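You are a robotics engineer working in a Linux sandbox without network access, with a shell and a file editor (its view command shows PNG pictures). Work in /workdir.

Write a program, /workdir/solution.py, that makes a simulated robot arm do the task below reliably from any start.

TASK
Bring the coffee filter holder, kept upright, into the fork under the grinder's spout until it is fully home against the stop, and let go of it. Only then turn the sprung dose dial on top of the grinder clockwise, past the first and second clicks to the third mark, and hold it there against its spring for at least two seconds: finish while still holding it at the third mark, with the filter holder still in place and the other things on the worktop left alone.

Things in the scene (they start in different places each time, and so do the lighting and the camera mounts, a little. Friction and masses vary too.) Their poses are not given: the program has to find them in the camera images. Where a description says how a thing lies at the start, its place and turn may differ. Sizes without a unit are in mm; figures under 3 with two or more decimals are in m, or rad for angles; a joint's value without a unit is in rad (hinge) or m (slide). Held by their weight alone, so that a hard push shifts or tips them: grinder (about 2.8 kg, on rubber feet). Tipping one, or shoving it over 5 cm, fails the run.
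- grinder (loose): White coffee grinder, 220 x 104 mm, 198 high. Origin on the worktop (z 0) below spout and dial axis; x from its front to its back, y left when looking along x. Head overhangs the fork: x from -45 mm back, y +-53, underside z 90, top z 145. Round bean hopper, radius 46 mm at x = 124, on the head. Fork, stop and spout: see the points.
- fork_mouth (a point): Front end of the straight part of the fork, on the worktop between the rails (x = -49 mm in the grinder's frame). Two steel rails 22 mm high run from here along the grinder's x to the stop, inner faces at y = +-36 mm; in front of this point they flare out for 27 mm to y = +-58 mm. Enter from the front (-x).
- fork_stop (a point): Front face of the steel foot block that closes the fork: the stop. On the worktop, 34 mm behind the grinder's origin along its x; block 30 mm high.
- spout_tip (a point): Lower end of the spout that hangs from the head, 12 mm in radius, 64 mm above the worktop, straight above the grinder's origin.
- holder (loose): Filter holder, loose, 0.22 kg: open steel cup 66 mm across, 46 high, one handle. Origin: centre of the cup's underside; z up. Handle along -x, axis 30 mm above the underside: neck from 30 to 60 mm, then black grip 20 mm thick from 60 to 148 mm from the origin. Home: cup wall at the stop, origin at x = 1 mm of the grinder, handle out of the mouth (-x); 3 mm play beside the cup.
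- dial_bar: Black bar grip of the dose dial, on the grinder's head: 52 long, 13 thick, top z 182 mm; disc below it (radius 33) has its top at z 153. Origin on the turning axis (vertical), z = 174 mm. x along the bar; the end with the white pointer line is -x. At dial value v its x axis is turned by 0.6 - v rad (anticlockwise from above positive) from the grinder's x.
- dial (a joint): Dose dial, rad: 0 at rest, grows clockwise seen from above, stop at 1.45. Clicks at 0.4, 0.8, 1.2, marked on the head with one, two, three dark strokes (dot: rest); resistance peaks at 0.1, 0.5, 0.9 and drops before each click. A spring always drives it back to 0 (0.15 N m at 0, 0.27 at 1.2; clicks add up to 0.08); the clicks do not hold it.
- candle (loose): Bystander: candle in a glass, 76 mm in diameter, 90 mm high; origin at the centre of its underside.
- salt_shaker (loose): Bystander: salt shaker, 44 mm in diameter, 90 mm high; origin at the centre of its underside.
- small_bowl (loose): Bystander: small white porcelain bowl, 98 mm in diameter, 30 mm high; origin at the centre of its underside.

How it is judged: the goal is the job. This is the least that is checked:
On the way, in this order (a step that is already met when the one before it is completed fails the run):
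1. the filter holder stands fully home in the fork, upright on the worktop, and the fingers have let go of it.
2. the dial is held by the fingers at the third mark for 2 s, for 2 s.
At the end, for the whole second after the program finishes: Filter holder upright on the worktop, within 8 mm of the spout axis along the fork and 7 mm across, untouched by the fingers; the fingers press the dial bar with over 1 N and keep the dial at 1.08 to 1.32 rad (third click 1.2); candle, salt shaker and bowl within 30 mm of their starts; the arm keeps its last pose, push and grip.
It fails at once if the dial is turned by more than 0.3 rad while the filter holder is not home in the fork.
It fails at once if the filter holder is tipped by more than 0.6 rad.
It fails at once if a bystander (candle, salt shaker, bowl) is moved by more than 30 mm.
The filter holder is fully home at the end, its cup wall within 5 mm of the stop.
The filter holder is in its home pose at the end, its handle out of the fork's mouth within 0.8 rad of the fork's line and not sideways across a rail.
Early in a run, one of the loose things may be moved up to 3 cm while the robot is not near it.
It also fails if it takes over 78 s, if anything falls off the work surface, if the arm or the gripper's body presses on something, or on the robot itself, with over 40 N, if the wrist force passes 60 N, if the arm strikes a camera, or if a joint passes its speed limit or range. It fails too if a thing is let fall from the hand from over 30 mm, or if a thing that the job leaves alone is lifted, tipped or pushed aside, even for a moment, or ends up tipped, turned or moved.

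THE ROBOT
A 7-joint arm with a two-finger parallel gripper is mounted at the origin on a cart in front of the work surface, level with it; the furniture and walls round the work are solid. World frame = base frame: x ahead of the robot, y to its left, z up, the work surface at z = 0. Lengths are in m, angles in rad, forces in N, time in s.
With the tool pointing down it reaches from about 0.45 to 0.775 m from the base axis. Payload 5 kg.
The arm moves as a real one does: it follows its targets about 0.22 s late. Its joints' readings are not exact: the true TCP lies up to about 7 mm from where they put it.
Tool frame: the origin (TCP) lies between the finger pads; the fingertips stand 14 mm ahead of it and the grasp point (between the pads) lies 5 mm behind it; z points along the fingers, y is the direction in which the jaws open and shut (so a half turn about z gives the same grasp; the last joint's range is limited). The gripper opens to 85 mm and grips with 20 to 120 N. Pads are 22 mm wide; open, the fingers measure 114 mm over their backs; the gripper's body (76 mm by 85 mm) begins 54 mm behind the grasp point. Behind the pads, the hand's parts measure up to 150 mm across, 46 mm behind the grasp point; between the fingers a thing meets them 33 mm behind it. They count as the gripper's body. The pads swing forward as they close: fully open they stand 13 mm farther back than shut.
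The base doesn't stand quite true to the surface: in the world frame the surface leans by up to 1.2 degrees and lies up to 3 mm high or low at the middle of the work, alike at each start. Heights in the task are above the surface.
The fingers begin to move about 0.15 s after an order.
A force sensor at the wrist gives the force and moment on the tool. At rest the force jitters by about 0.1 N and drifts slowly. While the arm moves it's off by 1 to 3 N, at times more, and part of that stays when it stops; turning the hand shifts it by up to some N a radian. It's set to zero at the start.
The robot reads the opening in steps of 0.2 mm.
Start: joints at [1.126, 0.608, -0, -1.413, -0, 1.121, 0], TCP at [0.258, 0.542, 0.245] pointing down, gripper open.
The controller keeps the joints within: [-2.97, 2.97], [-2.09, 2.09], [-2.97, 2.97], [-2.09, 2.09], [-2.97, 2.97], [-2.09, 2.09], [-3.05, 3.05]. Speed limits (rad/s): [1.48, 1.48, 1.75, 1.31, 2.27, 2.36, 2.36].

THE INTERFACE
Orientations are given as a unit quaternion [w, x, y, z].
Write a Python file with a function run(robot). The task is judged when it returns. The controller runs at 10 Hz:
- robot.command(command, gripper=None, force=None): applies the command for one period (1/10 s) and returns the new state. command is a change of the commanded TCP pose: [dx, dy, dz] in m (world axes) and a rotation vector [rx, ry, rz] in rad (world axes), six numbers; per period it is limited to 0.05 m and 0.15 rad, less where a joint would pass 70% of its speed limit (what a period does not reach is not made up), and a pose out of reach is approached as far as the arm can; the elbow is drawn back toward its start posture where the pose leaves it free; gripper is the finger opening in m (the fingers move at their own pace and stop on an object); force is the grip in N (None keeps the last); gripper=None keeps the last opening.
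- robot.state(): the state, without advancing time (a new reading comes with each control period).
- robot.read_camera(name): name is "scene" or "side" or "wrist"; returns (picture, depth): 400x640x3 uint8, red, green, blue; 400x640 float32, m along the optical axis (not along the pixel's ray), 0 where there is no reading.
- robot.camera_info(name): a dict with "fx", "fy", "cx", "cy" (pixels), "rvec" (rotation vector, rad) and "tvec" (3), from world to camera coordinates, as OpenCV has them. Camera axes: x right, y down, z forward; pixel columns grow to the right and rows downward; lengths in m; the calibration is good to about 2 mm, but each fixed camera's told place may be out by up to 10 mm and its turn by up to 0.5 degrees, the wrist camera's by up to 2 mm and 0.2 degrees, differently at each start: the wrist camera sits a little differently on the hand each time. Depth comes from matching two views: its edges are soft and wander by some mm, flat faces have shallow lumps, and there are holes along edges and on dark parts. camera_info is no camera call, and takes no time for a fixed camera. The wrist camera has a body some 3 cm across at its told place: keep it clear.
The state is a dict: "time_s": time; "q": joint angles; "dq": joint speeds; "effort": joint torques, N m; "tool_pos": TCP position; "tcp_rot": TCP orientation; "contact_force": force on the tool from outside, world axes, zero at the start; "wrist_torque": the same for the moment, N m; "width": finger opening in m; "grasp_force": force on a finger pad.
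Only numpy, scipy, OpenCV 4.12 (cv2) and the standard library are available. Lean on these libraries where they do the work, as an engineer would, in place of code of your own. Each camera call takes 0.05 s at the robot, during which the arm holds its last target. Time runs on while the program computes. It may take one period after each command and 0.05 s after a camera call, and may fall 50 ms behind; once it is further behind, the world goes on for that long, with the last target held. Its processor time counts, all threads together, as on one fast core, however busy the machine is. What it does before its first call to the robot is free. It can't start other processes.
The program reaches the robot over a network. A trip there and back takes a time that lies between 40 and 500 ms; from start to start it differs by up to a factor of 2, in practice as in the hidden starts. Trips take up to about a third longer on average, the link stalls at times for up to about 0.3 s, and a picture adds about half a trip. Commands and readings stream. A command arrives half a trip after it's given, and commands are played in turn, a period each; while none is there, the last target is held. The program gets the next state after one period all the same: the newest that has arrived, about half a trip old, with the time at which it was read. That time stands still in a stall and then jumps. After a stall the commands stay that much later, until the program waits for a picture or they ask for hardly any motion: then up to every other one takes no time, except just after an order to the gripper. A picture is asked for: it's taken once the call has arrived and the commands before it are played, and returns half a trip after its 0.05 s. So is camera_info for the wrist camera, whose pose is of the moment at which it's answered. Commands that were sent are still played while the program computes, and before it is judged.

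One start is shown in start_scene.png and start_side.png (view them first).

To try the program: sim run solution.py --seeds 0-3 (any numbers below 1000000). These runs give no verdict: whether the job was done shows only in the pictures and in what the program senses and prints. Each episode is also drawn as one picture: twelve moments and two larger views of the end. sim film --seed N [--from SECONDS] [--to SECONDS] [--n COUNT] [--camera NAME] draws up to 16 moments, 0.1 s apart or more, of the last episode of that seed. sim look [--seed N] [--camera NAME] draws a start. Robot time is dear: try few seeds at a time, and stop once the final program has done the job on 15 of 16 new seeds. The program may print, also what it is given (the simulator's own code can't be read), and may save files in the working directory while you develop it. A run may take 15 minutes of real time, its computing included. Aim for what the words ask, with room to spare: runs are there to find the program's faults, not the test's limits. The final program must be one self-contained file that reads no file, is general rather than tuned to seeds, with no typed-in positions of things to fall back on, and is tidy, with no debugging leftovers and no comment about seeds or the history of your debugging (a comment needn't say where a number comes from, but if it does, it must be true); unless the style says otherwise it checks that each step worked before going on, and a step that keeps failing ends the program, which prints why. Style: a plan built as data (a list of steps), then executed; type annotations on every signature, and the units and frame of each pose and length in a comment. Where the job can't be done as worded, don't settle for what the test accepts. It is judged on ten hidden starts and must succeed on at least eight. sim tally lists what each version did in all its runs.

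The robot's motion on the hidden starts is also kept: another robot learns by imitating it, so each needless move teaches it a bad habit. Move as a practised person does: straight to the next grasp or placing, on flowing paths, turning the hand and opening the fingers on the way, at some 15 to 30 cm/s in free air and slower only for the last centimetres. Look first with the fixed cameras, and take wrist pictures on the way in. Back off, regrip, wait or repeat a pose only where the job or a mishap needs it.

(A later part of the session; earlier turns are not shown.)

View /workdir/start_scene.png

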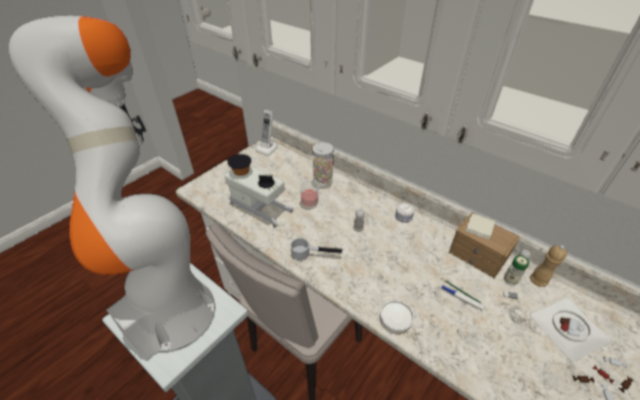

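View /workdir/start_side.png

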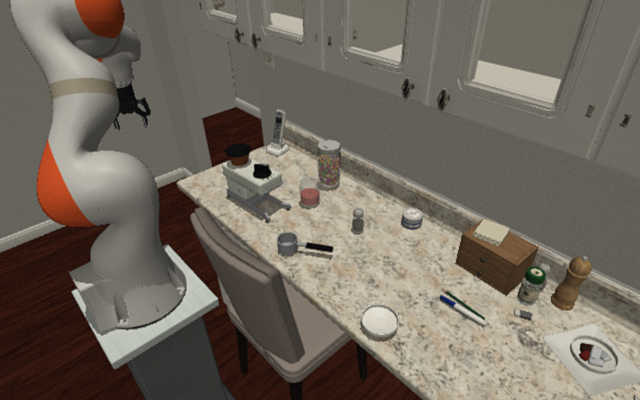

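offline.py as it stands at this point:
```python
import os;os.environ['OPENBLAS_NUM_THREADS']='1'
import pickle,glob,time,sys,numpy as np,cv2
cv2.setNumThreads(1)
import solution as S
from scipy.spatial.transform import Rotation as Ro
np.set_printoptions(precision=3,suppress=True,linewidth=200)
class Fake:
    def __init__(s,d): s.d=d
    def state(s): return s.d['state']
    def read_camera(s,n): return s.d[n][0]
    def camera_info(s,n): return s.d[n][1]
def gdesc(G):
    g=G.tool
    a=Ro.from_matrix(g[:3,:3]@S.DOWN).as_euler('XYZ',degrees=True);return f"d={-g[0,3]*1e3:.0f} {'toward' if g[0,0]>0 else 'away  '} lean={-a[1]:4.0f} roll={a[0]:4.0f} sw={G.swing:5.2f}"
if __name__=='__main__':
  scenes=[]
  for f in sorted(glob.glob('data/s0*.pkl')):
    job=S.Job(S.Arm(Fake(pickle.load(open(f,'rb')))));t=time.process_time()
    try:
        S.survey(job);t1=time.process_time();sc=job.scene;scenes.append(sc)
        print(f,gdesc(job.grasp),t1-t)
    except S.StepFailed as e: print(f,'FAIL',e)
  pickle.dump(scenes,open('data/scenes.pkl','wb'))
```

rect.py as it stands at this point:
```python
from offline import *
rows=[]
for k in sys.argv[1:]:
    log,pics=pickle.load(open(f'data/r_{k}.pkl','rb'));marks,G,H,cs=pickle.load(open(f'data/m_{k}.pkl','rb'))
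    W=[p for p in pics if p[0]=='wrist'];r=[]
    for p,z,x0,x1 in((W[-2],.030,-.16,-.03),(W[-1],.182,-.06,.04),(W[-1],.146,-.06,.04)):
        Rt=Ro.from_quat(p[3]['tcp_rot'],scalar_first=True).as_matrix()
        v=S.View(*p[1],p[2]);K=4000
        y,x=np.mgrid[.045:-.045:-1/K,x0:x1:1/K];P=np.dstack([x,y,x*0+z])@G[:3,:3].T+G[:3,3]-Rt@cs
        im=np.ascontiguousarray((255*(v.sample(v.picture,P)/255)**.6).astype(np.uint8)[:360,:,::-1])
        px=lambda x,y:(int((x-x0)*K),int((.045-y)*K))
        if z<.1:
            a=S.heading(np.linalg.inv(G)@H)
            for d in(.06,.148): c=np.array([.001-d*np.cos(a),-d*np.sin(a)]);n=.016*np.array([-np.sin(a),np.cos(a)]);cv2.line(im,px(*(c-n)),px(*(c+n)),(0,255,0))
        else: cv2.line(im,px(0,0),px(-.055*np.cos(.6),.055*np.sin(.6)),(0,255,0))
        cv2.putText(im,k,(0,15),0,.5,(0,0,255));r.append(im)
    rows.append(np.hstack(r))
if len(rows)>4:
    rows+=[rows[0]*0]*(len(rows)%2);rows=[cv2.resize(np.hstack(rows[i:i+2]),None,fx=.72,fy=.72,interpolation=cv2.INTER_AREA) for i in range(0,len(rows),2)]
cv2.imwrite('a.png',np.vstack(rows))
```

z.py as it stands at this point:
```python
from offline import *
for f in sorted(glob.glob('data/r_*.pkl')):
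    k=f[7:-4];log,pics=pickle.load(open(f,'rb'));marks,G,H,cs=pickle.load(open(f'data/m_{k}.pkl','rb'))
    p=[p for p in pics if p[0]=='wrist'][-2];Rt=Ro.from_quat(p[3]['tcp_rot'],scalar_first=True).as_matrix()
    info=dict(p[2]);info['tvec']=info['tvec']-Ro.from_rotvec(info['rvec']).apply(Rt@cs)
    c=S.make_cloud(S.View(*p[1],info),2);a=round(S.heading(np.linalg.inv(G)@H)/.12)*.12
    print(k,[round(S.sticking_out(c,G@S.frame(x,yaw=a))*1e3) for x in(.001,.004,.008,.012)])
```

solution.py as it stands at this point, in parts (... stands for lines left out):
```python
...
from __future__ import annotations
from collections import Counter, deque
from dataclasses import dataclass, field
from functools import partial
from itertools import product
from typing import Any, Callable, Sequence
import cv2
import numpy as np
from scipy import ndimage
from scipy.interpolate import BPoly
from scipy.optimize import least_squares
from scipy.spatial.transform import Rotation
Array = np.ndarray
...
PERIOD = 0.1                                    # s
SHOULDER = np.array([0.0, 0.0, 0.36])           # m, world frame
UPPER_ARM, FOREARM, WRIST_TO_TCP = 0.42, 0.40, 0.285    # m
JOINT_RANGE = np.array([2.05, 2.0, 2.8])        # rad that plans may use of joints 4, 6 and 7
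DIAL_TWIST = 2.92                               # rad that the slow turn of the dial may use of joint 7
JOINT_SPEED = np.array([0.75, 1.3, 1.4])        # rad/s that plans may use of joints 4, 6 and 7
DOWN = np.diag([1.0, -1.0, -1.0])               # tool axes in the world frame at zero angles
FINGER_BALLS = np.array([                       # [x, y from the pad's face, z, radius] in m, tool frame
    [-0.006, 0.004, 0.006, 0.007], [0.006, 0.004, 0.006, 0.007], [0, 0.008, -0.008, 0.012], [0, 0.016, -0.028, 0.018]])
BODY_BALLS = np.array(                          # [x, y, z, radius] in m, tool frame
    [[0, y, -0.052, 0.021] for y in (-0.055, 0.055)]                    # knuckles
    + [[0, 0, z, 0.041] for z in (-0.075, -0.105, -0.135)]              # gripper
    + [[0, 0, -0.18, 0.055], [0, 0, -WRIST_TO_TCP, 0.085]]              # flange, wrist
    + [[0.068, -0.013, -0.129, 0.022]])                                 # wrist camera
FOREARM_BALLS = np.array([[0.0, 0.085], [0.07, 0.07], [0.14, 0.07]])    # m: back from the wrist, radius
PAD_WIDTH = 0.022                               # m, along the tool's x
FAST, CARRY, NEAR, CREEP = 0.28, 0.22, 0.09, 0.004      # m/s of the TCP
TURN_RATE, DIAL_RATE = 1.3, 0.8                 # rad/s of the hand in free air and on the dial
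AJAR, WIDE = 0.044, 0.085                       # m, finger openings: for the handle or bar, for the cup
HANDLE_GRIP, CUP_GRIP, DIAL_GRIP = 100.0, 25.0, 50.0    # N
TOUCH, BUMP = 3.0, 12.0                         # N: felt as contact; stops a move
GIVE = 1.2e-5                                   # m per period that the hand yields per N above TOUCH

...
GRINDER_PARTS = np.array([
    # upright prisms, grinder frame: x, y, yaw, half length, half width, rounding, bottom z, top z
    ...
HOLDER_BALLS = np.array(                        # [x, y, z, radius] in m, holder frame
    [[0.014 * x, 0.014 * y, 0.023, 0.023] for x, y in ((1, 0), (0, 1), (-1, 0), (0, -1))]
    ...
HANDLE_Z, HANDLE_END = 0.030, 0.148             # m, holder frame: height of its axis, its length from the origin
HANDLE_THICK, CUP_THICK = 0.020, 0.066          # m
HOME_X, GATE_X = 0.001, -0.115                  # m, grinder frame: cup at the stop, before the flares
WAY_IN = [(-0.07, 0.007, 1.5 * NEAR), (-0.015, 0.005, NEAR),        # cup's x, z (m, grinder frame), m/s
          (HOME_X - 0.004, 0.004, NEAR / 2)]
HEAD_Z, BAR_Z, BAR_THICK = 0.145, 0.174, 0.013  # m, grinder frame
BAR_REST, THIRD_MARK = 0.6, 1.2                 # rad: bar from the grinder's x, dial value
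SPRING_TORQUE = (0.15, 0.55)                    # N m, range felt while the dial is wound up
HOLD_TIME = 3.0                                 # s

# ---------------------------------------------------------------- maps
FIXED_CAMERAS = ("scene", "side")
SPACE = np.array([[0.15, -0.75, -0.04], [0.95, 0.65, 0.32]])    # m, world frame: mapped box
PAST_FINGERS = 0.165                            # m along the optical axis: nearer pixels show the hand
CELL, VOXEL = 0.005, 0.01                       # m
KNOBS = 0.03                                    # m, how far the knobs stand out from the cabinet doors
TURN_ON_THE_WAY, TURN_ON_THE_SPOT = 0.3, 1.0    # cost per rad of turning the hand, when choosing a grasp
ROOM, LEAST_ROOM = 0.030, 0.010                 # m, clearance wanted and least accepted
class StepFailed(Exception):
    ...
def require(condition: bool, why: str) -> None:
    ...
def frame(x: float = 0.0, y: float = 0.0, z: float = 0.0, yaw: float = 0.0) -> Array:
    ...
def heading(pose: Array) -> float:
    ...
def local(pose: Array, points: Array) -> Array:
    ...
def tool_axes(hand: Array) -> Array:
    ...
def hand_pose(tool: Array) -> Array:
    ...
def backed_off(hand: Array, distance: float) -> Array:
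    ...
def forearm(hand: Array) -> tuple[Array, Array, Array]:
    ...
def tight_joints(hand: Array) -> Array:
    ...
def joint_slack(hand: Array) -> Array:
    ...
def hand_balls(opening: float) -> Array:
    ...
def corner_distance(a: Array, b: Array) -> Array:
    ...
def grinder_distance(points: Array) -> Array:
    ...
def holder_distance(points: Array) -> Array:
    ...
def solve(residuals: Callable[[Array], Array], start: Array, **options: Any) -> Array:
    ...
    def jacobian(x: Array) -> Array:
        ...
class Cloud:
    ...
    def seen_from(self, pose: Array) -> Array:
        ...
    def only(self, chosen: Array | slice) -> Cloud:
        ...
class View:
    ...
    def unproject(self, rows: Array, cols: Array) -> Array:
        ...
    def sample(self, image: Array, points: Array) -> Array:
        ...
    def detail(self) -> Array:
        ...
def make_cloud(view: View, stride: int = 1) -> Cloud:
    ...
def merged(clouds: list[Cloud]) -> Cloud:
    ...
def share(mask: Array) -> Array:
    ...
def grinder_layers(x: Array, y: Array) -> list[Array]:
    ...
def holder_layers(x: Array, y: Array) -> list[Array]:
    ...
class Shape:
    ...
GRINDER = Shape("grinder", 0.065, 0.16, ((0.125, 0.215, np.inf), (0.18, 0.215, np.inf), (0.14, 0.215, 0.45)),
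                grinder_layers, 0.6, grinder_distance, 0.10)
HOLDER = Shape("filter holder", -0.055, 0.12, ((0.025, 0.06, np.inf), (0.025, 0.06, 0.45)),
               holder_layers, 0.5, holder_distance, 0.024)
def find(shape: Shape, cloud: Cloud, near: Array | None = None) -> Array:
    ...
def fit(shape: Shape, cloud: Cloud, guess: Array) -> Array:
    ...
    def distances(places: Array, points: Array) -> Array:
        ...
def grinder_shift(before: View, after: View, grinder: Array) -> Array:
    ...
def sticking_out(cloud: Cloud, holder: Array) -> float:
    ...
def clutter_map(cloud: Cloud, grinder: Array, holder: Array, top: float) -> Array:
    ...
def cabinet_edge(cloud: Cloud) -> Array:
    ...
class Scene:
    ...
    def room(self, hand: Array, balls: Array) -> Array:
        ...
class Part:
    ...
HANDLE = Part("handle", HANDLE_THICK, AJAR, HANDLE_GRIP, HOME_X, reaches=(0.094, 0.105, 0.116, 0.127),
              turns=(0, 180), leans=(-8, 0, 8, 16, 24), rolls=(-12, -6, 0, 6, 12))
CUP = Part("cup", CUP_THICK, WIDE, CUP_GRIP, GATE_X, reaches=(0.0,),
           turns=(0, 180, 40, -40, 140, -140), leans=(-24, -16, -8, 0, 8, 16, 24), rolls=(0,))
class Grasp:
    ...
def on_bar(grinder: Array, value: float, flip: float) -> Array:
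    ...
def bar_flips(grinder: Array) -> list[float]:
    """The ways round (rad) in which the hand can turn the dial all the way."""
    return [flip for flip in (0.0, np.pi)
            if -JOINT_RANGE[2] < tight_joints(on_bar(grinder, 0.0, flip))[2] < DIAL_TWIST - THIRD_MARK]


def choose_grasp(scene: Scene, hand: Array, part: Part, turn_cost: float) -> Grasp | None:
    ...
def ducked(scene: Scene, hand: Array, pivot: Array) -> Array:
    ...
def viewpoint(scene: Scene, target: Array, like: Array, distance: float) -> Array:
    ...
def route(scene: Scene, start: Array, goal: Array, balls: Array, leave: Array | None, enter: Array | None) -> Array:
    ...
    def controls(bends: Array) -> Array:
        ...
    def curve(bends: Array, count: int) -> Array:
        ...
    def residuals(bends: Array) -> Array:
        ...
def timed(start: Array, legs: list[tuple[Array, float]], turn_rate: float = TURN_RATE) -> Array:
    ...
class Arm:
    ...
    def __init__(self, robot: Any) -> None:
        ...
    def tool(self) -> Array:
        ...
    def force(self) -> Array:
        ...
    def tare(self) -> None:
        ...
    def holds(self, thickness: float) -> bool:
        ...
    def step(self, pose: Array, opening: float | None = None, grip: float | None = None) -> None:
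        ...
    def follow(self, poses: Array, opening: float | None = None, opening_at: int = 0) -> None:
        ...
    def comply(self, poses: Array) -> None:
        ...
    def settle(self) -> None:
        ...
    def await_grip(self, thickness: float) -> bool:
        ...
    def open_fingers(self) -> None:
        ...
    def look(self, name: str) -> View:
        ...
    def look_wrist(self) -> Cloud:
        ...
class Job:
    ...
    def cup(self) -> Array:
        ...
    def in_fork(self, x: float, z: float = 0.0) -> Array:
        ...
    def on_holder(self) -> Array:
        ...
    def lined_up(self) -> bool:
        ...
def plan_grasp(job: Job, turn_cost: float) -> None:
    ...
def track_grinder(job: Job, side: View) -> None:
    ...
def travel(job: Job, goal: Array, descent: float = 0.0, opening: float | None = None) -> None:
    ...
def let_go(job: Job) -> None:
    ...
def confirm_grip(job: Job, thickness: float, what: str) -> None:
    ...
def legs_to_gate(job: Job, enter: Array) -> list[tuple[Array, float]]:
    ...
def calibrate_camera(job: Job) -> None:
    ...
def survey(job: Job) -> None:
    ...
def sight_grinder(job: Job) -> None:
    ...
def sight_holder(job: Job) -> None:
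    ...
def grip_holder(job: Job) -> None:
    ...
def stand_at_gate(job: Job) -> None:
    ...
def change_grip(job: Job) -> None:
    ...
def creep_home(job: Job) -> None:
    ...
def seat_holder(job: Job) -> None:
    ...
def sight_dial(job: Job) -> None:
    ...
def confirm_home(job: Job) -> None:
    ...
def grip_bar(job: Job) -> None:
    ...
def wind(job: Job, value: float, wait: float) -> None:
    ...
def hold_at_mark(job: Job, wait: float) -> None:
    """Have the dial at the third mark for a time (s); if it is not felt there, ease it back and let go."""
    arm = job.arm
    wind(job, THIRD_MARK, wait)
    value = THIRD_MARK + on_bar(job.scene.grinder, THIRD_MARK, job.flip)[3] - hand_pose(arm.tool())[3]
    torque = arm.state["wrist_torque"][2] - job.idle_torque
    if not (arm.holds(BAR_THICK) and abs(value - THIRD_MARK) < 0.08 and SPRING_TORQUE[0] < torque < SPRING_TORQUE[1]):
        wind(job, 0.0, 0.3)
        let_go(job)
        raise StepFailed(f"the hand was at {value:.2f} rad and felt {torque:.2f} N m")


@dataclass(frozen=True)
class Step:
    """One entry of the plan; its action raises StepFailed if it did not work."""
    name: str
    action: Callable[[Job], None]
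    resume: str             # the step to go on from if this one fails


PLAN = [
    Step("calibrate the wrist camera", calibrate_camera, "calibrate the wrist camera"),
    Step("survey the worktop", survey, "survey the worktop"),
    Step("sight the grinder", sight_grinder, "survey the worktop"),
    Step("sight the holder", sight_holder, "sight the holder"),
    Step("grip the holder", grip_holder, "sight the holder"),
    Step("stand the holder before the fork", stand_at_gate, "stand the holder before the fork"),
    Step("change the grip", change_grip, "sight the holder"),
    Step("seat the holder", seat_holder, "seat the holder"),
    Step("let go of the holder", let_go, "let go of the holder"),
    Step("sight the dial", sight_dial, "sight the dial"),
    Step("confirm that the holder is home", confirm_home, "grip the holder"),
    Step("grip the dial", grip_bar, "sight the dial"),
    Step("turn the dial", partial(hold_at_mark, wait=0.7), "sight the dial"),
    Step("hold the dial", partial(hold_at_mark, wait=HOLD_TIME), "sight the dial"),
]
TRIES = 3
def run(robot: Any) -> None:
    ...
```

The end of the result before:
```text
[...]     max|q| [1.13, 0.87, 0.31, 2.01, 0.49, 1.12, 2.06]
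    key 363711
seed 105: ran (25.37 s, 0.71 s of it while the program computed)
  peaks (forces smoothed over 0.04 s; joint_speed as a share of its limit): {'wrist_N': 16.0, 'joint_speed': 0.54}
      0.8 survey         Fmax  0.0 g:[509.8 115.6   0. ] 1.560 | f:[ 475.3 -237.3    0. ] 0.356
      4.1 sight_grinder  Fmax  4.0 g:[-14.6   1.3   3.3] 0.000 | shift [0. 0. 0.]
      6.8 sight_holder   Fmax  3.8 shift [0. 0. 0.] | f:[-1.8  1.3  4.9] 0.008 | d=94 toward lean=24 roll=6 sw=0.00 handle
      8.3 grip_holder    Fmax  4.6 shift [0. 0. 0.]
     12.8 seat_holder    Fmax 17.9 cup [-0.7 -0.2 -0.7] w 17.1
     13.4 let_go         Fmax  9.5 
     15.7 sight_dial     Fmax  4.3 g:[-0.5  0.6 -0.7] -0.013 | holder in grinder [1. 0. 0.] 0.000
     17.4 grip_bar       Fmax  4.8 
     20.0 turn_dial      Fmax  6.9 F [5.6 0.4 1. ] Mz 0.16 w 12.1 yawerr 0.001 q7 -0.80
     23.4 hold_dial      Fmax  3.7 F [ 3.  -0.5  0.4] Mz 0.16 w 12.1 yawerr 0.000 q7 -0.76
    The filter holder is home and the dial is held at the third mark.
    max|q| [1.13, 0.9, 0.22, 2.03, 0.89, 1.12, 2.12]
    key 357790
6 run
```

```bash
cd /workdir; cat > z.py <<'E'
from offline import *
im=np.full((6*230,1900,3),255,np.uint8)
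for i,f in enumerate(sorted(glob.glob('data/r_*.pkl'))):
    k=f[7:-4];log,pics=pickle.load(open(f,'rb'));marks=pickle.load(open(f'data/m_{k}.pkl','rb'))[0]
    t=np.array([l[2]['time_s'] for l in log]);P=np.array([l[2]['tool_pos'] for l in log]);R=Ro.from_quat([l[2]['tcp_rot'] for l in log],scalar_first=True)
    a,b=[m for m in marks if m[0]=='turn the dial'][0][1:];print(k,np.array([l[2]['wrist_torque'][2] for l in log[a-6:b]]).round(2).tolist())
    dt=np.diff(t);ok=dt>.03;v=np.linalg.norm(np.diff(P,axis=0),axis=1)[ok]/dt[ok];w=(R[1:]*R[:-1].inv()).magnitude()[ok]/dt[ok];tt=t[1:][ok];y0=i*230+215
    for s in range(25): cv2.line(im,(s*75,y0-200),(s*75,y0),(225,225,225))
    for val,sc,c in((v,600,(200,0,0)),(w,130,(0,0,220)),(P[1:,2][ok],600,(0,150,0))): cv2.polylines(im,[np.c_[tt*75,y0-val*sc].astype(np.int32)],False,c,2)
    cv2.putText(im,k,(1800,y0-150),0,.6,(0,0,0))
cv2.imwrite('b.png',im)
E
python3 z.py; python3 rect.py 331978 347635 364995 336431 363711 357790
```

View /workdir/a.png

View /workdir/b.png

```text
331978 [0.01, 0.01, 0.01, -0.0, 0.05, 0.13, 0.14, 0.14, 0.17, 0.18, 0.28, 0.37, 0.29, 0.25, 0.22, 0.25, 0.35, 0.39, 0.3, 0.27, 0.3, 0.31, 0.47, 0.38, 0.33, 0.29, 0.29, 0.29, 0.29, 0.29, 0.29, 0.29]
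336431 [-0.03, -0.06, -0.07, -0.05, -0.05, -0.09, -0.08, -0.1, -0.09, 0.02, 0.12, 0.13, 0.36, 0.27, 0.19, 0.16, 0.17, 0.17, 0.35, 0.28, 0.22, 0.23, 0.23, 0.46, 0.37, 0.32, 0.25, 0.28, 0.28, 0.29, 0.27, 0.28]
347635 [0.12, 0.12, 0.13, 0.1, 0.1, -0.04, -0.03, 0.02, 0.28, 0.26, 0.41, 0.5, 0.39, 0.35, 0.35, 0.37, 0.63, 0.5, 0.46, 0.41, 0.44, 0.56, 0.6, 0.53, 0.48, 0.46, 0.49, 0.48, 0.48, 0.49, 0.48, 0.49]
357790 [0.09, 0.11, 0.1, 0.09, 0.09, 0.25, 0.24, 0.26, 0.25, 0.28, 0.52, 0.37, 0.35, 0.28, 0.3, 0.27, 0.52, 0.38, 0.31, 0.27, 0.31, 0.4, 0.44, 0.35, 0.29, 0.25, 0.26, 0.27, 0.26, 0.28, 0.26, 0.27]
363711 [0.01, 0.01, 0.0, 0.02, 0.01, 0.17, 0.15, 0.15, 0.18, 0.19, 0.23, 0.43, 0.29, 0.26, 0.18, 0.22, 0.27, 0.41, 0.33, 0.28, 0.28, 0.27, 0.5, 0.39, 0.33, 0.28, 0.28, 0.28, 0.27, 0.28, 0.29, 0.29]
364995 [-0.0, 0.0, -0.0, -0.01, -0.0, 0.08, 0.07, 0.15, 0.16, 0.18, 0.42, 0.29, 0.26, 0.21, 0.22, 0.25, 0.42, 0.34, 0.29, 0.26, 0.27, 0.52, 0.39, 0.34, 0.31, 0.29, 0.3, 0.28, 0.29, 0.29, 0.27, 0.29]
```

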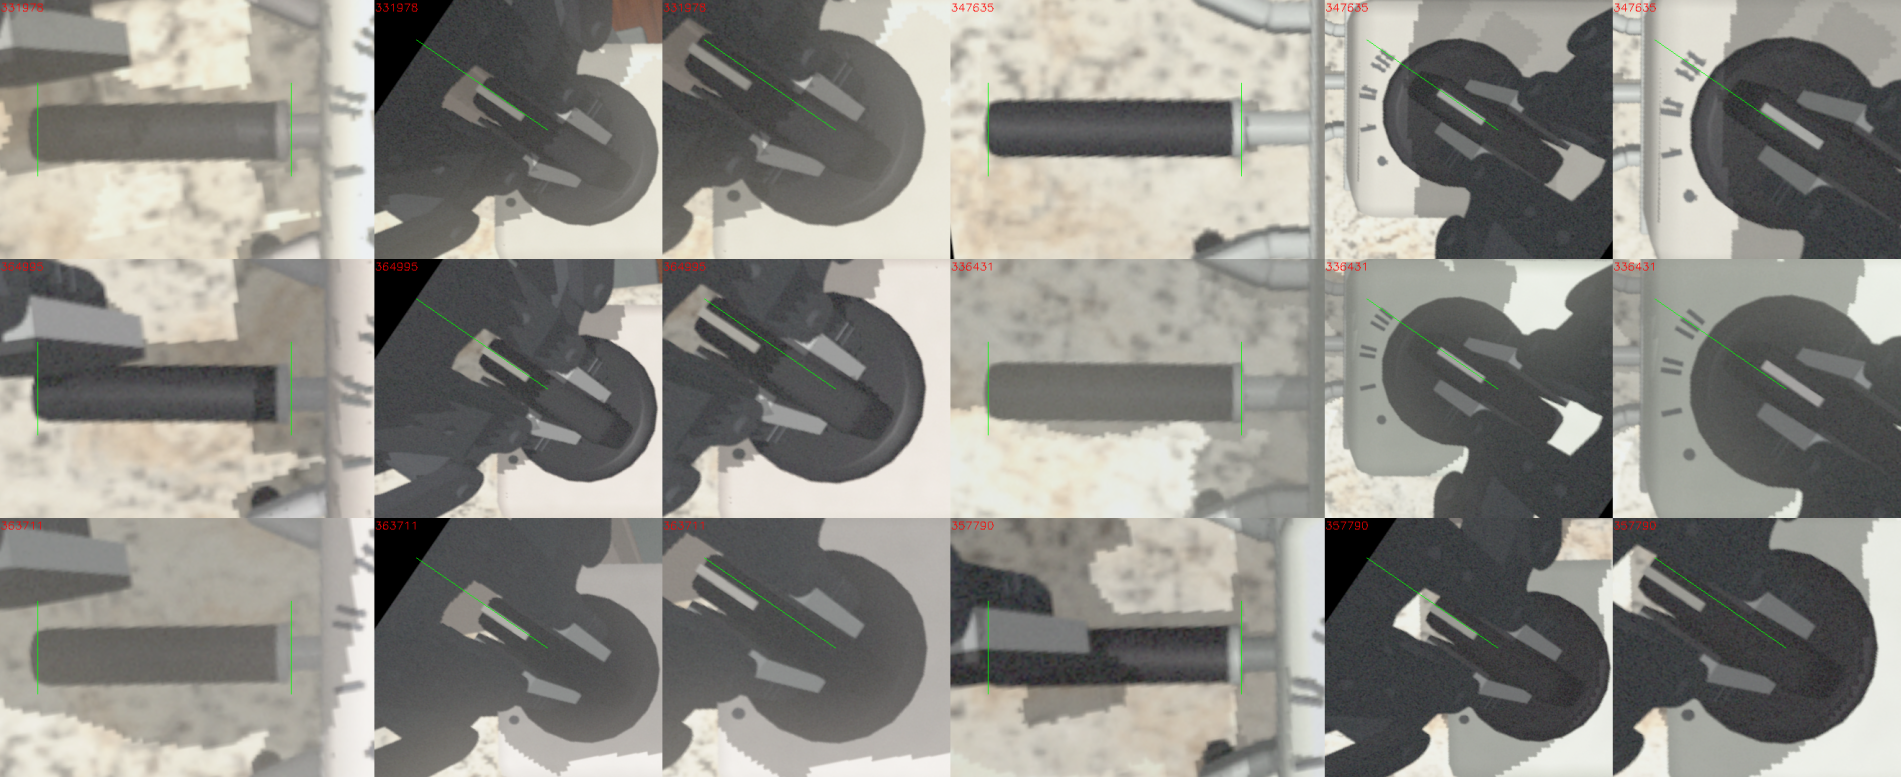

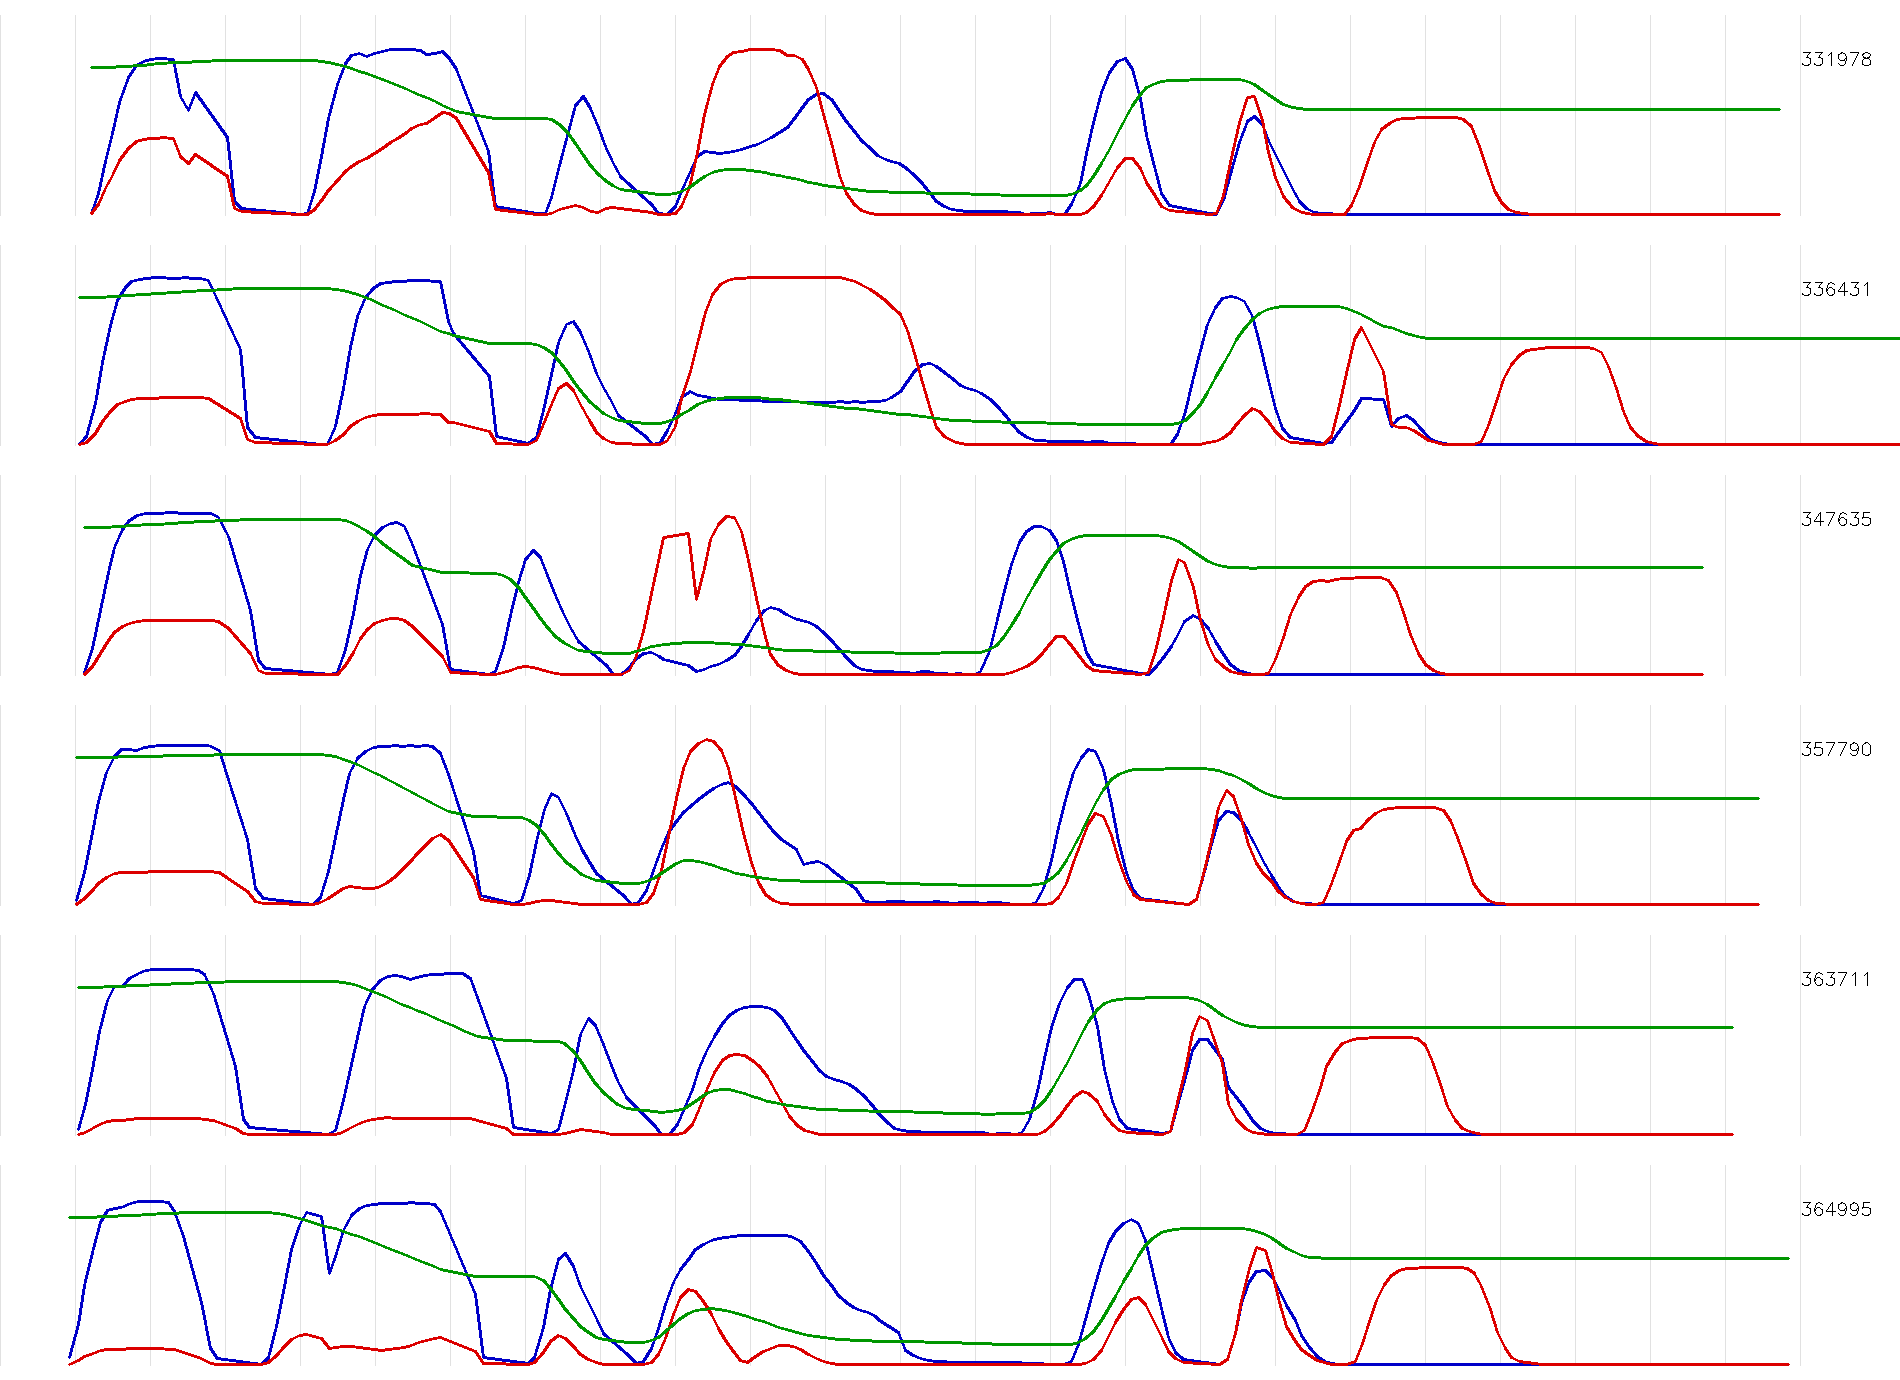

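```bash
cd /workdir; python3 - <<'E'
s=open('solution.py').read()
def rep(a,b):
    global s
    assert s.count(a)>=1,a
    s=s.replace(a,b)
rep("SPRING_TORQUE = (0.15, 0.55)                    # N m, range felt while the dial is wound up","SPRING_TORQUE = (0.03, 0.70)                    # N m accepted at the third mark: the reading drifts in the turn")
rep("FAST, CARRY, NEAR, CREEP = 0.28, 0.22, 0.09, 0.004      # m/s of the TCP","FAST, CARRY, NEAR = 0.28, 0.22, 0.09            # m/s of the TCP\nCREEP = np.array([0.004, 0.0055])               # m/s toward the stop and toward the worktop")
rep("HOLD_TIME = 3.0                                 # s","HOLD_TIME = 3.0                                 # s, counted from when the dial is confirmed at the mark")
open('solution.py','w').write(s)
E
awk 'length>120' solution.py; python3 -m pyflakes solution.py 2>&1 | head; sed -n 285,660p solution.py
```

```text
@dataclass(frozen=True)
class Shape:
    """How to recognise a thing."""
    name: str
    middle: float                                   # m, x of its middle in its own frame
    radius: float                                   # m, extent of its layers about the middle
    bands: tuple[tuple[float, float, float], ...]   # per layer: lowest z, highest z (m), brightest shade
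    layers: Callable[[Array, Array], list[Array]]
    least_match: float
    distance: Callable[[Array], Array]
    lowest: float                                   # m, points below this height are not fitted


GRINDER = Shape("grinder", 0.065, 0.16, ((0.125, 0.215, np.inf), (0.18, 0.215, np.inf), (0.14, 0.215, 0.45)),
                grinder_layers, 0.6, grinder_distance, 0.10)
HOLDER = Shape("filter holder", -0.055, 0.12, ((0.025, 0.06, np.inf), (0.025, 0.06, 0.45)),
               holder_layers, 0.5, holder_distance, 0.024)


def find(shape: Shape, cloud: Cloud, near: Array | None = None) -> Array:
    """Frame of a thing by matching its top view, anywhere or about an earlier frame, then fitting."""
    if near is None:
        centre, span = SPACE.mean(axis=0)[:2], (SPACE[1] - SPACE[0])[:2] / 2 - shape.radius / 2
        yaws = np.linspace(-np.pi, np.pi, 36, endpoint=False)
    else:
        centre, span = (near @ frame(shape.middle))[:2, 3], np.full(2, 0.06)
        yaws = heading(near) + np.linspace(-0.5, 0.5, 11)
    half = int(shape.radius / CELL)
    corner = centre - span - half * CELL
    size = (2 * span / CELL).astype(int) + 2 * half + 1
    cells = np.round((cloud.points[:, :2] - corner) / CELL).astype(int)
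    mapped, z = np.all((cells >= 0) & (cells < size), axis=1), cloud.points[:, 2]
    maps = np.zeros((len(shape.bands), *size), np.float32)
    for layer, (low, high, shade) in zip(maps, shape.bands):
        layer[tuple(cells[mapped & (z > low) & (z < high) & (cloud.shade < shade)].T)] = 1
    u, v = np.mgrid[-half:half + 1, -half:half + 1] * CELL
    matches = []
    for yaw in yaws:
        c, s = np.cos(yaw), np.sin(yaw)
        weights = shape.layers(c * u + s * v + shape.middle, c * v - s * u)
        _, match, _, (col, row) = cv2.minMaxLoc(
            sum(cv2.matchTemplate(m, w, cv2.TM_CCORR) for m, w in zip(maps, weights)))
        matches.append((match, row, col, yaw))
    match, row, col, yaw = max(matches)
    require(match > shape.least_match, f"the {shape.name} is not to be seen (match {match:.2f})")
    x, y = centre - span + CELL * np.array([row, col])
    return fit(shape, cloud, cloud.worktop @ frame(x, y, 0, yaw) @ frame(-shape.middle))


def fit(shape: Shape, cloud: Cloud, guess: Array) -> Array:
    """Frame of a thing standing on the worktop whose surface best fits the points near a guess."""
    x, y, _ = local(cloud.worktop, guess[:3, 3])
    place = np.array([x, y, heading(guess)])
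    points = cloud.points[cloud.points[:, 2] > shape.lowest]
    points = points[np.linalg.norm(points[:, :2] - place[:2], axis=1) < abs(shape.middle) + shape.radius]
    points = points[::len(points) // 4000 + 1]

    def distances(places: Array, points: Array) -> Array:
        return np.array([shape.distance(local(frame(x, y, 0, yaw), points)) for x, y, yaw in places], float)

    for band in (0.015, 0.007):
        close = points[np.abs(distances(place[None], points)[0]) < band]
        require(len(close) > 60, f"too little of the {shape.name} is in view")
        place = solve(lambda places: distances(places, close), place,
                      loss="soft_l1", f_scale=0.001, x_scale=[1, 1, 15], ftol=1e-4, max_nfev=12)
    return cloud.worktop @ frame(place[0], place[1], 0, place[2])


def grinder_shift(before: View, after: View, grinder: Array) -> Array:
    """How far (m, world frame) the grinder slid between two views of a fixed camera; zero unless plainly seen."""
    cloud = make_cloud(before)
    points = cloud.only(cloud.points[:, 2] > 0.012).seen_from(frame())
    points = points[np.linalg.norm(points - grinder[:3, 3], axis=1) < 0.3]
    points = points[grinder_distance(local(grinder, points)) < 0.02]
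    pattern, ranges = (before.sample(image, points[None]) for image in (before.detail(), before.depth))
    detail = after.detail()
    nearest = cv2.erode(np.where(after.depth > 0, after.depth, np.float32(9)), np.ones((7, 7)))
    shift = np.zeros(3)
    for pitch, count in ((0.004, 9), (0.001, 3)):
        steps = pitch * np.arange(-count, count + 1)
        shifts = shift + np.array(list(product(steps, steps, [0.0])))
        moved = points + shifts[:, None]
        visible = after.sample(nearest, moved) > ranges - 0.10      # the arm is not in front
        old, new = pattern * visible, after.sample(detail, moved) * visible
        match = (old * new).sum(1) / np.sqrt((old * old).sum(1) * (new * new).sum(1) + 1e-9)
        match[visible.sum(1) < 200] = 0
        shift = shifts[match.argmax()]
    return shift if match.max() > 0.6 and np.linalg.norm(shift) > 0.003 else np.zeros(3)


def sticking_out(cloud: Cloud, holder: Array) -> float:
    """How much farther (m) the handle is seen to reach than it would with the holder at the given frame."""
    x, y, z = cloud.seen_from(holder).T
    counts, edges = np.histogram(x[(np.abs(y) < 0.012) & (np.abs(z - 0.037) < 0.007)], np.arange(-0.19, -0.06, 0.002))
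    handle = edges[:-1][counts >= 4]
    require(len(handle) >= 8, "the handle is not to be seen in the fork's mouth")
    return max(-HANDLE_END - handle[0], 0.0)


def clutter_map(cloud: Cloud, grinder: Array, holder: Array, top: float) -> Array:
    """Distance (m) from each voxel of SPACE to what stands below a height (m), bar the grinder and holder."""
    points = cloud.points[(cloud.points[:, 2] > 0.018) & (cloud.points[:, 2] < top)]
    points = points[(grinder_distance(local(grinder, points)) > 0.03)
                    & (holder_distance(local(holder, points)) > 0.03)]
    count, _ = np.histogramdd(points, [np.arange(low, high + VOXEL / 2, VOXEL) for low, high in SPACE.T])
    solid = (count > 0) & (ndimage.uniform_filter(count, 3) * 27 > 20)      # drops stray edge pixels
    solid = np.maximum.accumulate(solid[..., ::-1], axis=2)[..., ::-1]      # fills down to the worktop
    return ndimage.distance_transform_edt(~solid, sampling=VOXEL)


def cabinet_edge(cloud: Cloud) -> Array:
    """x and z (m, world frame) of the lower front edge of the wall cabinets, their knobs included."""
    x, _, z = cloud.points.T
    overhead = (z > SPACE[1, 2]) & (x > 0.4) & (x < 0.8)
    if overhead.sum() < 1000:
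        return np.full(2, 10.0)
    return np.array([np.median(x[overhead]) - KNOBS, np.percentile(z[overhead], 3)])


# ================================================================ planning
@dataclass
class Scene:
    """What is known of the worktop."""
    grinder: Array      # frame
    holder: Array       # frame, where it last stood
    clutter: Array      # see clutter_map
    cabinet: Array      # see cabinet_edge

    def room(self, hand: Array, balls: Array) -> Array:
        """Clearance (m) at hand poses of the forearm and of balls (tool frame) from all but the holder."""
        centres = hand[..., None, :3] + balls[:, :3] @ np.swapaxes(tool_axes(hand), -1, -2)
        voxels = np.moveaxis((centres - SPACE[0]) / VOXEL - 0.5, -1, 0)
        clutter = ndimage.map_coordinates(self.clutter, voxels, order=1, mode="nearest")
        below = np.minimum(clutter, grinder_distance(local(self.grinder, centres))) - balls[:, 3]
        wrist, direction, _ = forearm(hand)
        gaps = self.cabinet - (wrist[..., None, :] - FOREARM_BALLS[:, :1] * direction[..., None, :])[..., ::2]
        above = corner_distance(gaps[..., 0], gaps[..., 1]) - FOREARM_BALLS[:, 1]
        return np.minimum(below.min(axis=-1), above.min(axis=-1))


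@dataclass(frozen=True)
class Part:
    """A part of the holder that can be gripped, and the ways to do it."""
    name: str
    thickness: float            # m
    opening: float              # m, of the fingers on the way to it
    grip: float                 # N
    end_x: float                # m, grinder frame: how far in the cup can be brought with this grip
    reaches: Sequence[float]    # m from the cup's axis along the handle
    turns: Sequence[float]      # degrees about the vertical; at 0 the wrist camera is on the cup's side
    leans: Sequence[float]      # degrees that the hand leans back from the cup
    rolls: Sequence[float]      # degrees that it leans sideways


HANDLE = Part("handle", HANDLE_THICK, AJAR, HANDLE_GRIP, HOME_X, reaches=(0.094, 0.105, 0.116, 0.127),
              turns=(0, 180), leans=(-8, 0, 8, 16, 24), rolls=(-12, -6, 0, 6, 12))
CUP = Part("cup", CUP_THICK, WIDE, CUP_GRIP, GATE_X, reaches=(0.0,),
           turns=(0, 180, 40, -40, 140, -140), leans=(-24, -16, -8, 0, 8, 16, 24), rolls=(0,))


@dataclass(frozen=True)
class Grasp:
    """A way to hold the holder."""
    part: Part
    tool: Array         # tool frame in the holder frame
    swing: float        # rad, how far the handle is kept off the fork's line to stay within reach


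def on_bar(grinder: Array, value: float, flip: float) -> Array:
    """Hand pose that grips the bar at a dial value (rad); flip (0 or pi) is the hand's way round."""
    tool = grinder @ frame(0, 0, BAR_Z, BAR_REST - value + flip)
    tool[:3, :3] = tool[:3, :3] @ DOWN
    return hand_pose(tool)


def bar_flips(grinder: Array) -> list[float]:
    """The ways round (rad) in which the hand can turn the dial all the way."""
    return [flip for flip in (0.0, np.pi)
            if -JOINT_RANGE[2] < tight_joints(on_bar(grinder, 0.0, flip))[2] < DIAL_TWIST - THIRD_MARK]


def choose_grasp(scene: Scene, hand: Array, part: Part, turn_cost: float) -> Grasp | None:
    """Handiest grasp of a part, coming from a hand pose, that is clear and in reach all the way."""
    options = np.array(list(product(part.reaches, part.turns, part.leans, part.rolls)))
    reach, (turn, lean, roll) = options[:, 0], np.radians(options[:, 1:]).T
    swings = np.linspace(-0.24, 0.24, 5)        # rad
    tools = np.tile(np.eye(4), (len(options), 1, 1))
    angles = np.column_stack([turn, roll, -lean * np.sign(np.cos(turn))])
    tools[:, :3, :3] = Rotation.from_euler("ZXY", angles).as_matrix() @ DOWN
    tools[:, 0, 3], tools[:, 2, 3] = -reach, HANDLE_Z
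    pick = hand_pose(scene.holder @ tools)
    way_in = np.array([[hand_pose(scene.grinder @ frame(x, yaw=swing) @ tools) for swing in swings]
                       for x in np.linspace(GATE_X, part.end_x, 3)])
    balls = hand_balls(part.opening)
    slack = np.minimum(joint_slack(pick), joint_slack(way_in).min(axis=0))
    room = np.minimum(scene.room(np.array([pick, backed_off(pick, 0.04)]), balls).min(axis=0),
                      scene.room(way_in, balls).min(axis=0))
    yaw = way_in[-1, ..., 3]
    to_bar = np.min([np.abs(on_bar(scene.grinder, 0.0, flip)[3] - yaw) for flip in bar_flips(scene.grinder)], axis=0)
    cost = (10 * reach + 1.5 * np.abs(lean) + 2.5 * np.abs(roll) + np.abs(np.sin(turn)) + 2.5 * np.abs(swings[:, None])
            + turn_cost * np.abs(pick[:, 3] - hand[3]) + TURN_ON_THE_WAY * (np.abs(yaw - pick[:, 3]) + to_bar)
            + 60 * np.maximum(0.025 - room, 0) + 8 * np.maximum(0.05 - slack, 0))
    cost[(room < LEAST_ROOM) | (slack < 0)] = np.inf
    swing, tool = np.unravel_index(cost.argmin(), cost.shape)
    return Grasp(part, tools[tool], swings[swing]) if np.isfinite(cost.min()) else None


def ducked(scene: Scene, hand: Array, pivot: Array) -> Array:
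    """A hand pose, tilted about a world point as far as it takes to clear the cabinets and stay in reach."""
    tilts = np.radians(np.arange(-30, 31, 2))
    turns = Rotation.from_euler("y", tilts[:, None]).as_matrix()
    tools = np.tile(np.eye(4), (len(tilts), 1, 1))
    tools[:, :3, :3], tools[:, :3, 3] = turns @ tool_axes(hand), pivot + turns @ (hand[:3] - pivot)
    poses = hand_pose(tools)
    lack = np.maximum(0.015 - scene.room(poses, BODY_BALLS), 0) + np.maximum(0.02 - joint_slack(poses), 0)
    return poses[np.argmin(np.abs(tilts) + 30 * lack)]


def viewpoint(scene: Scene, target: Array, like: Array, distance: float) -> Array:
    """Hand pose, turned much as the pose like, whose camera sees a world point a distance (m) past the TCP."""
    hand = np.r_[target, like[3:]]
    twist = tight_joints(hand)[2]
    hand[3] += twist - np.clip(twist, -2.5, 2.5)
    hand[:3] -= tool_axes(hand) @ [0.025, -0.005, distance]     # m, tool frame: in clear view beside the fingers
    return ducked(scene, hand, target)


def route(scene: Scene, start: Array, goal: Array, balls: Array, leave: Array | None, enter: Array | None) -> Array:
    """Hand poses along a short, smooth and clear curve; leave and enter are world directions at its ends."""
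    handle = min(0.05, np.linalg.norm(goal[:3] - start[:3]) / 4)
    head = [start] + ([] if leave is None else [start + np.r_[handle * leave, 0, 0, 0]])
    tail = ([] if enter is None else [goal - np.r_[handle * enter, 0, 0, 0]]) + [goal]
    straight = np.array(head + list(np.linspace(head[-1], tail[0], 5)[1:-1]) + tail)
    scale = np.array([1, 1, 1, 0.08])               # m per m, and m per rad of yaw

    def controls(bends: Array) -> Array:
        points = np.tile(straight, (len(bends), 1, 1))
        points[:, len(head):-len(tail), :4] += bends.reshape(-1, 3, 4) / scale
        return points

    def curve(bends: Array, count: int) -> Array:
        return BPoly(np.eye(len(straight))[:, None], [0, 1])(np.linspace(0, 1, count)) @ controls(bends)

    along = np.linspace(0, 1, 18)
    ends = scene.room(np.array([start, goal]), balls)
    gain = 0.3 * np.linalg.norm((goal - start)[:4] * scale)
    wanted = np.minimum(ROOM, np.minimum(ends[0] + gain * along, ends[1] + gain * (1 - along)))

    def residuals(bends: Array) -> Array:
        poses = curve(bends, len(along))
        stretch = np.diff(controls(bends)[..., :4] * scale, axis=1).reshape(len(bends), -1)
        return np.hstack([stretch, 5 * np.maximum(wanted - scene.room(poses, balls), 0),
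                          4 * np.maximum(0.02 - joint_slack(poses), 0)])

    for arch in (0.0, 0.15):
        bends = solve(residuals, np.tile([0, 0, arch, 0], 3) + 0.01, x_scale=5.0, ftol=0.005, max_nfev=15)
        poses = curve(bends[None], 60)[0]
        slack = joint_slack(poses)
        if (scene.room(poses, balls).min() > min(LEAST_ROOM, ends.min() - 0.003)
                and slack.min() > min(0, slack[0], slack[-1]) - 0.02):
            return poses
    raise StepFailed("there is no clear way for the hand")


def timed(start: Array, legs: list[tuple[Array, float]], turn_rate: float = TURN_RATE) -> Array:
    """One hand pose per period through legs of (hand poses, speed in m/s), with eased ends and corners."""
    poses = np.vstack([start] + [leg for leg, _ in legs])
    speeds = np.concatenate([np.full(len(np.atleast_2d(leg)), speed) for leg, speed in legs])
    steps = np.diff(poses, axis=0)
    spans = np.max([np.linalg.norm(steps[:, :3], axis=1) / speeds,
                    np.linalg.norm(steps[:, 3:], axis=1) / turn_rate,
                    (np.abs(np.diff(tight_joints(poses), axis=0)) / JOINT_SPEED).max(axis=1)], axis=0)
    times = np.r_[0, np.cumsum(spans + 1e-6)]
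    ticks = np.linspace(0, times[-1], int(np.ceil(times[-1] / PERIOD)) + 1)
    samples = np.column_stack([np.interp(ticks, times, column) for column in poses.T])
    return ndimage.convolve1d(np.pad(samples, ((0, 2), (0, 0)), "edge"), np.array([1, 3, 4, 3, 1]) / 12,
                              axis=0, mode="nearest")


# ================================================================ moving
class Arm:
    """The robot, with the hand pose last commanded."""

    def __init__(self, robot: Any) -> None:
        self.robot = robot
        self.state = robot.state()
        self.pose = hand_pose(self.tool())
        self.readings = deque([self.state["contact_force"]], maxlen=5)      # N, world frame
        self.zero = np.zeros(3)                 # N, world frame: the reading without contact
        self.camera_shift = np.zeros(3)         # m, tool frame: true less told place of the wrist camera

    def tool(self) -> Array:
        """Frame of the tool, as measured."""
        tool = frame(*self.state["tool_pos"])
        tool[:3, :3] = Rotation.from_quat(np.roll(self.state["tcp_rot"], -1)).as_matrix()
        return tool

    def force(self) -> Array:
        """Force on the tool (N, world frame) since the last tare."""
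        return self.state["contact_force"] - self.zero

    def tare(self) -> None:
        self.zero = np.median(self.readings, axis=0)

    def holds(self, thickness: float) -> bool:
        """Whether the fingers squeeze something of this thickness (m); the pads sink in a little."""
        return -0.006 < self.state["width"] - thickness < 0.003 and self.state["grasp_force"] > 10

    def step(self, pose: Array, opening: float | None = None, grip: float | None = None) -> None:
        """Command a hand pose, and perhaps a finger opening (m) and grip (N), for one period."""
        turn = Rotation.from_matrix(tool_axes(pose) @ tool_axes(self.pose).T).as_rotvec()
        self.state = self.robot.command(np.r_[pose[:3] - self.pose[:3], turn], gripper=opening, force=grip)
        self.pose = pose.copy()
        self.readings.append(self.state["contact_force"])

    def follow(self, poses: Array, opening: float | None = None, opening_at: int = 0) -> None:
        """Play hand poses, setting the finger opening (m) at one of them; stop at a bump.

        The force reading drifts as the hand turns, so a bump is a sudden change of it. The first
        periods do not count: the hand may still be leaving a contact.
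        """
        for index, pose in enumerate(poses):
            self.step(pose, opening if index == opening_at else None)
            if index > 8 and np.linalg.norm(self.readings[-1] - self.readings[0]) > BUMP:
                for rest in timed(self.pose, [(hand_pose(self.tool()), FAST)]):
                    self.step(rest)
                raise StepFailed("the hand bumped into something")

    def comply(self, poses: Array) -> None:
        """Play hand poses with something held that cannot shift, yielding to any force from it."""
        offset = np.zeros(6)
        for pose in poses:
            force = self.force()
            offset[:3] += GIVE * force * max(1 - TOUCH / (np.linalg.norm(force) + 1e-9), 0)
            self.step(pose + offset)

    def settle(self) -> None:
        """Wait for the TCP to reach its target; if it stays off, make where it is the target."""
        for _ in range(15):
            self.state = self.robot.state()
            if np.linalg.norm(self.state["tool_pos"] - self.pose[:3]) < 0.0015:
                return
            self.step(self.pose)
        self.pose = hand_pose(self.tool())

    def await_grip(self, thickness: float) -> bool:
        """Wait for closing fingers to hold something of this thickness (m); False if they do not."""
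        for _ in range(15):
            self.step(self.pose)
            if self.holds(thickness):
                return True
        return False

    def open_fingers(self) -> None:
        """Open the fingers until they stand clear of what they held."""
        held = self.state["width"]
        self.step(self.pose, AJAR if held < AJAR - 0.01 else WIDE)
        for _ in range(20):
            if self.state["width"] > min(held + 0.009, WIDE - 0.002):
                return
            self.step(self.pose)
        raise StepFailed("the fingers do not open")

    def look(self, name: str) -> View:
        return View(*self.robot.read_camera(name), self.robot.camera_info(name))

    def look_wrist(self) -> Cloud:
        """Cloud from the wrist camera, taken once the hand is at rest."""
        self.settle()
        view = self.look("wrist")
        shift = Rotation.from_rotvec(view.info["rvec"]).apply(tool_axes(self.pose) @ self.camera_shift)
        view.info = {**view.info, "tvec": view.info["tvec"] - shift}
        return make_cloud(view, 2)


# ================================================================ the job
```

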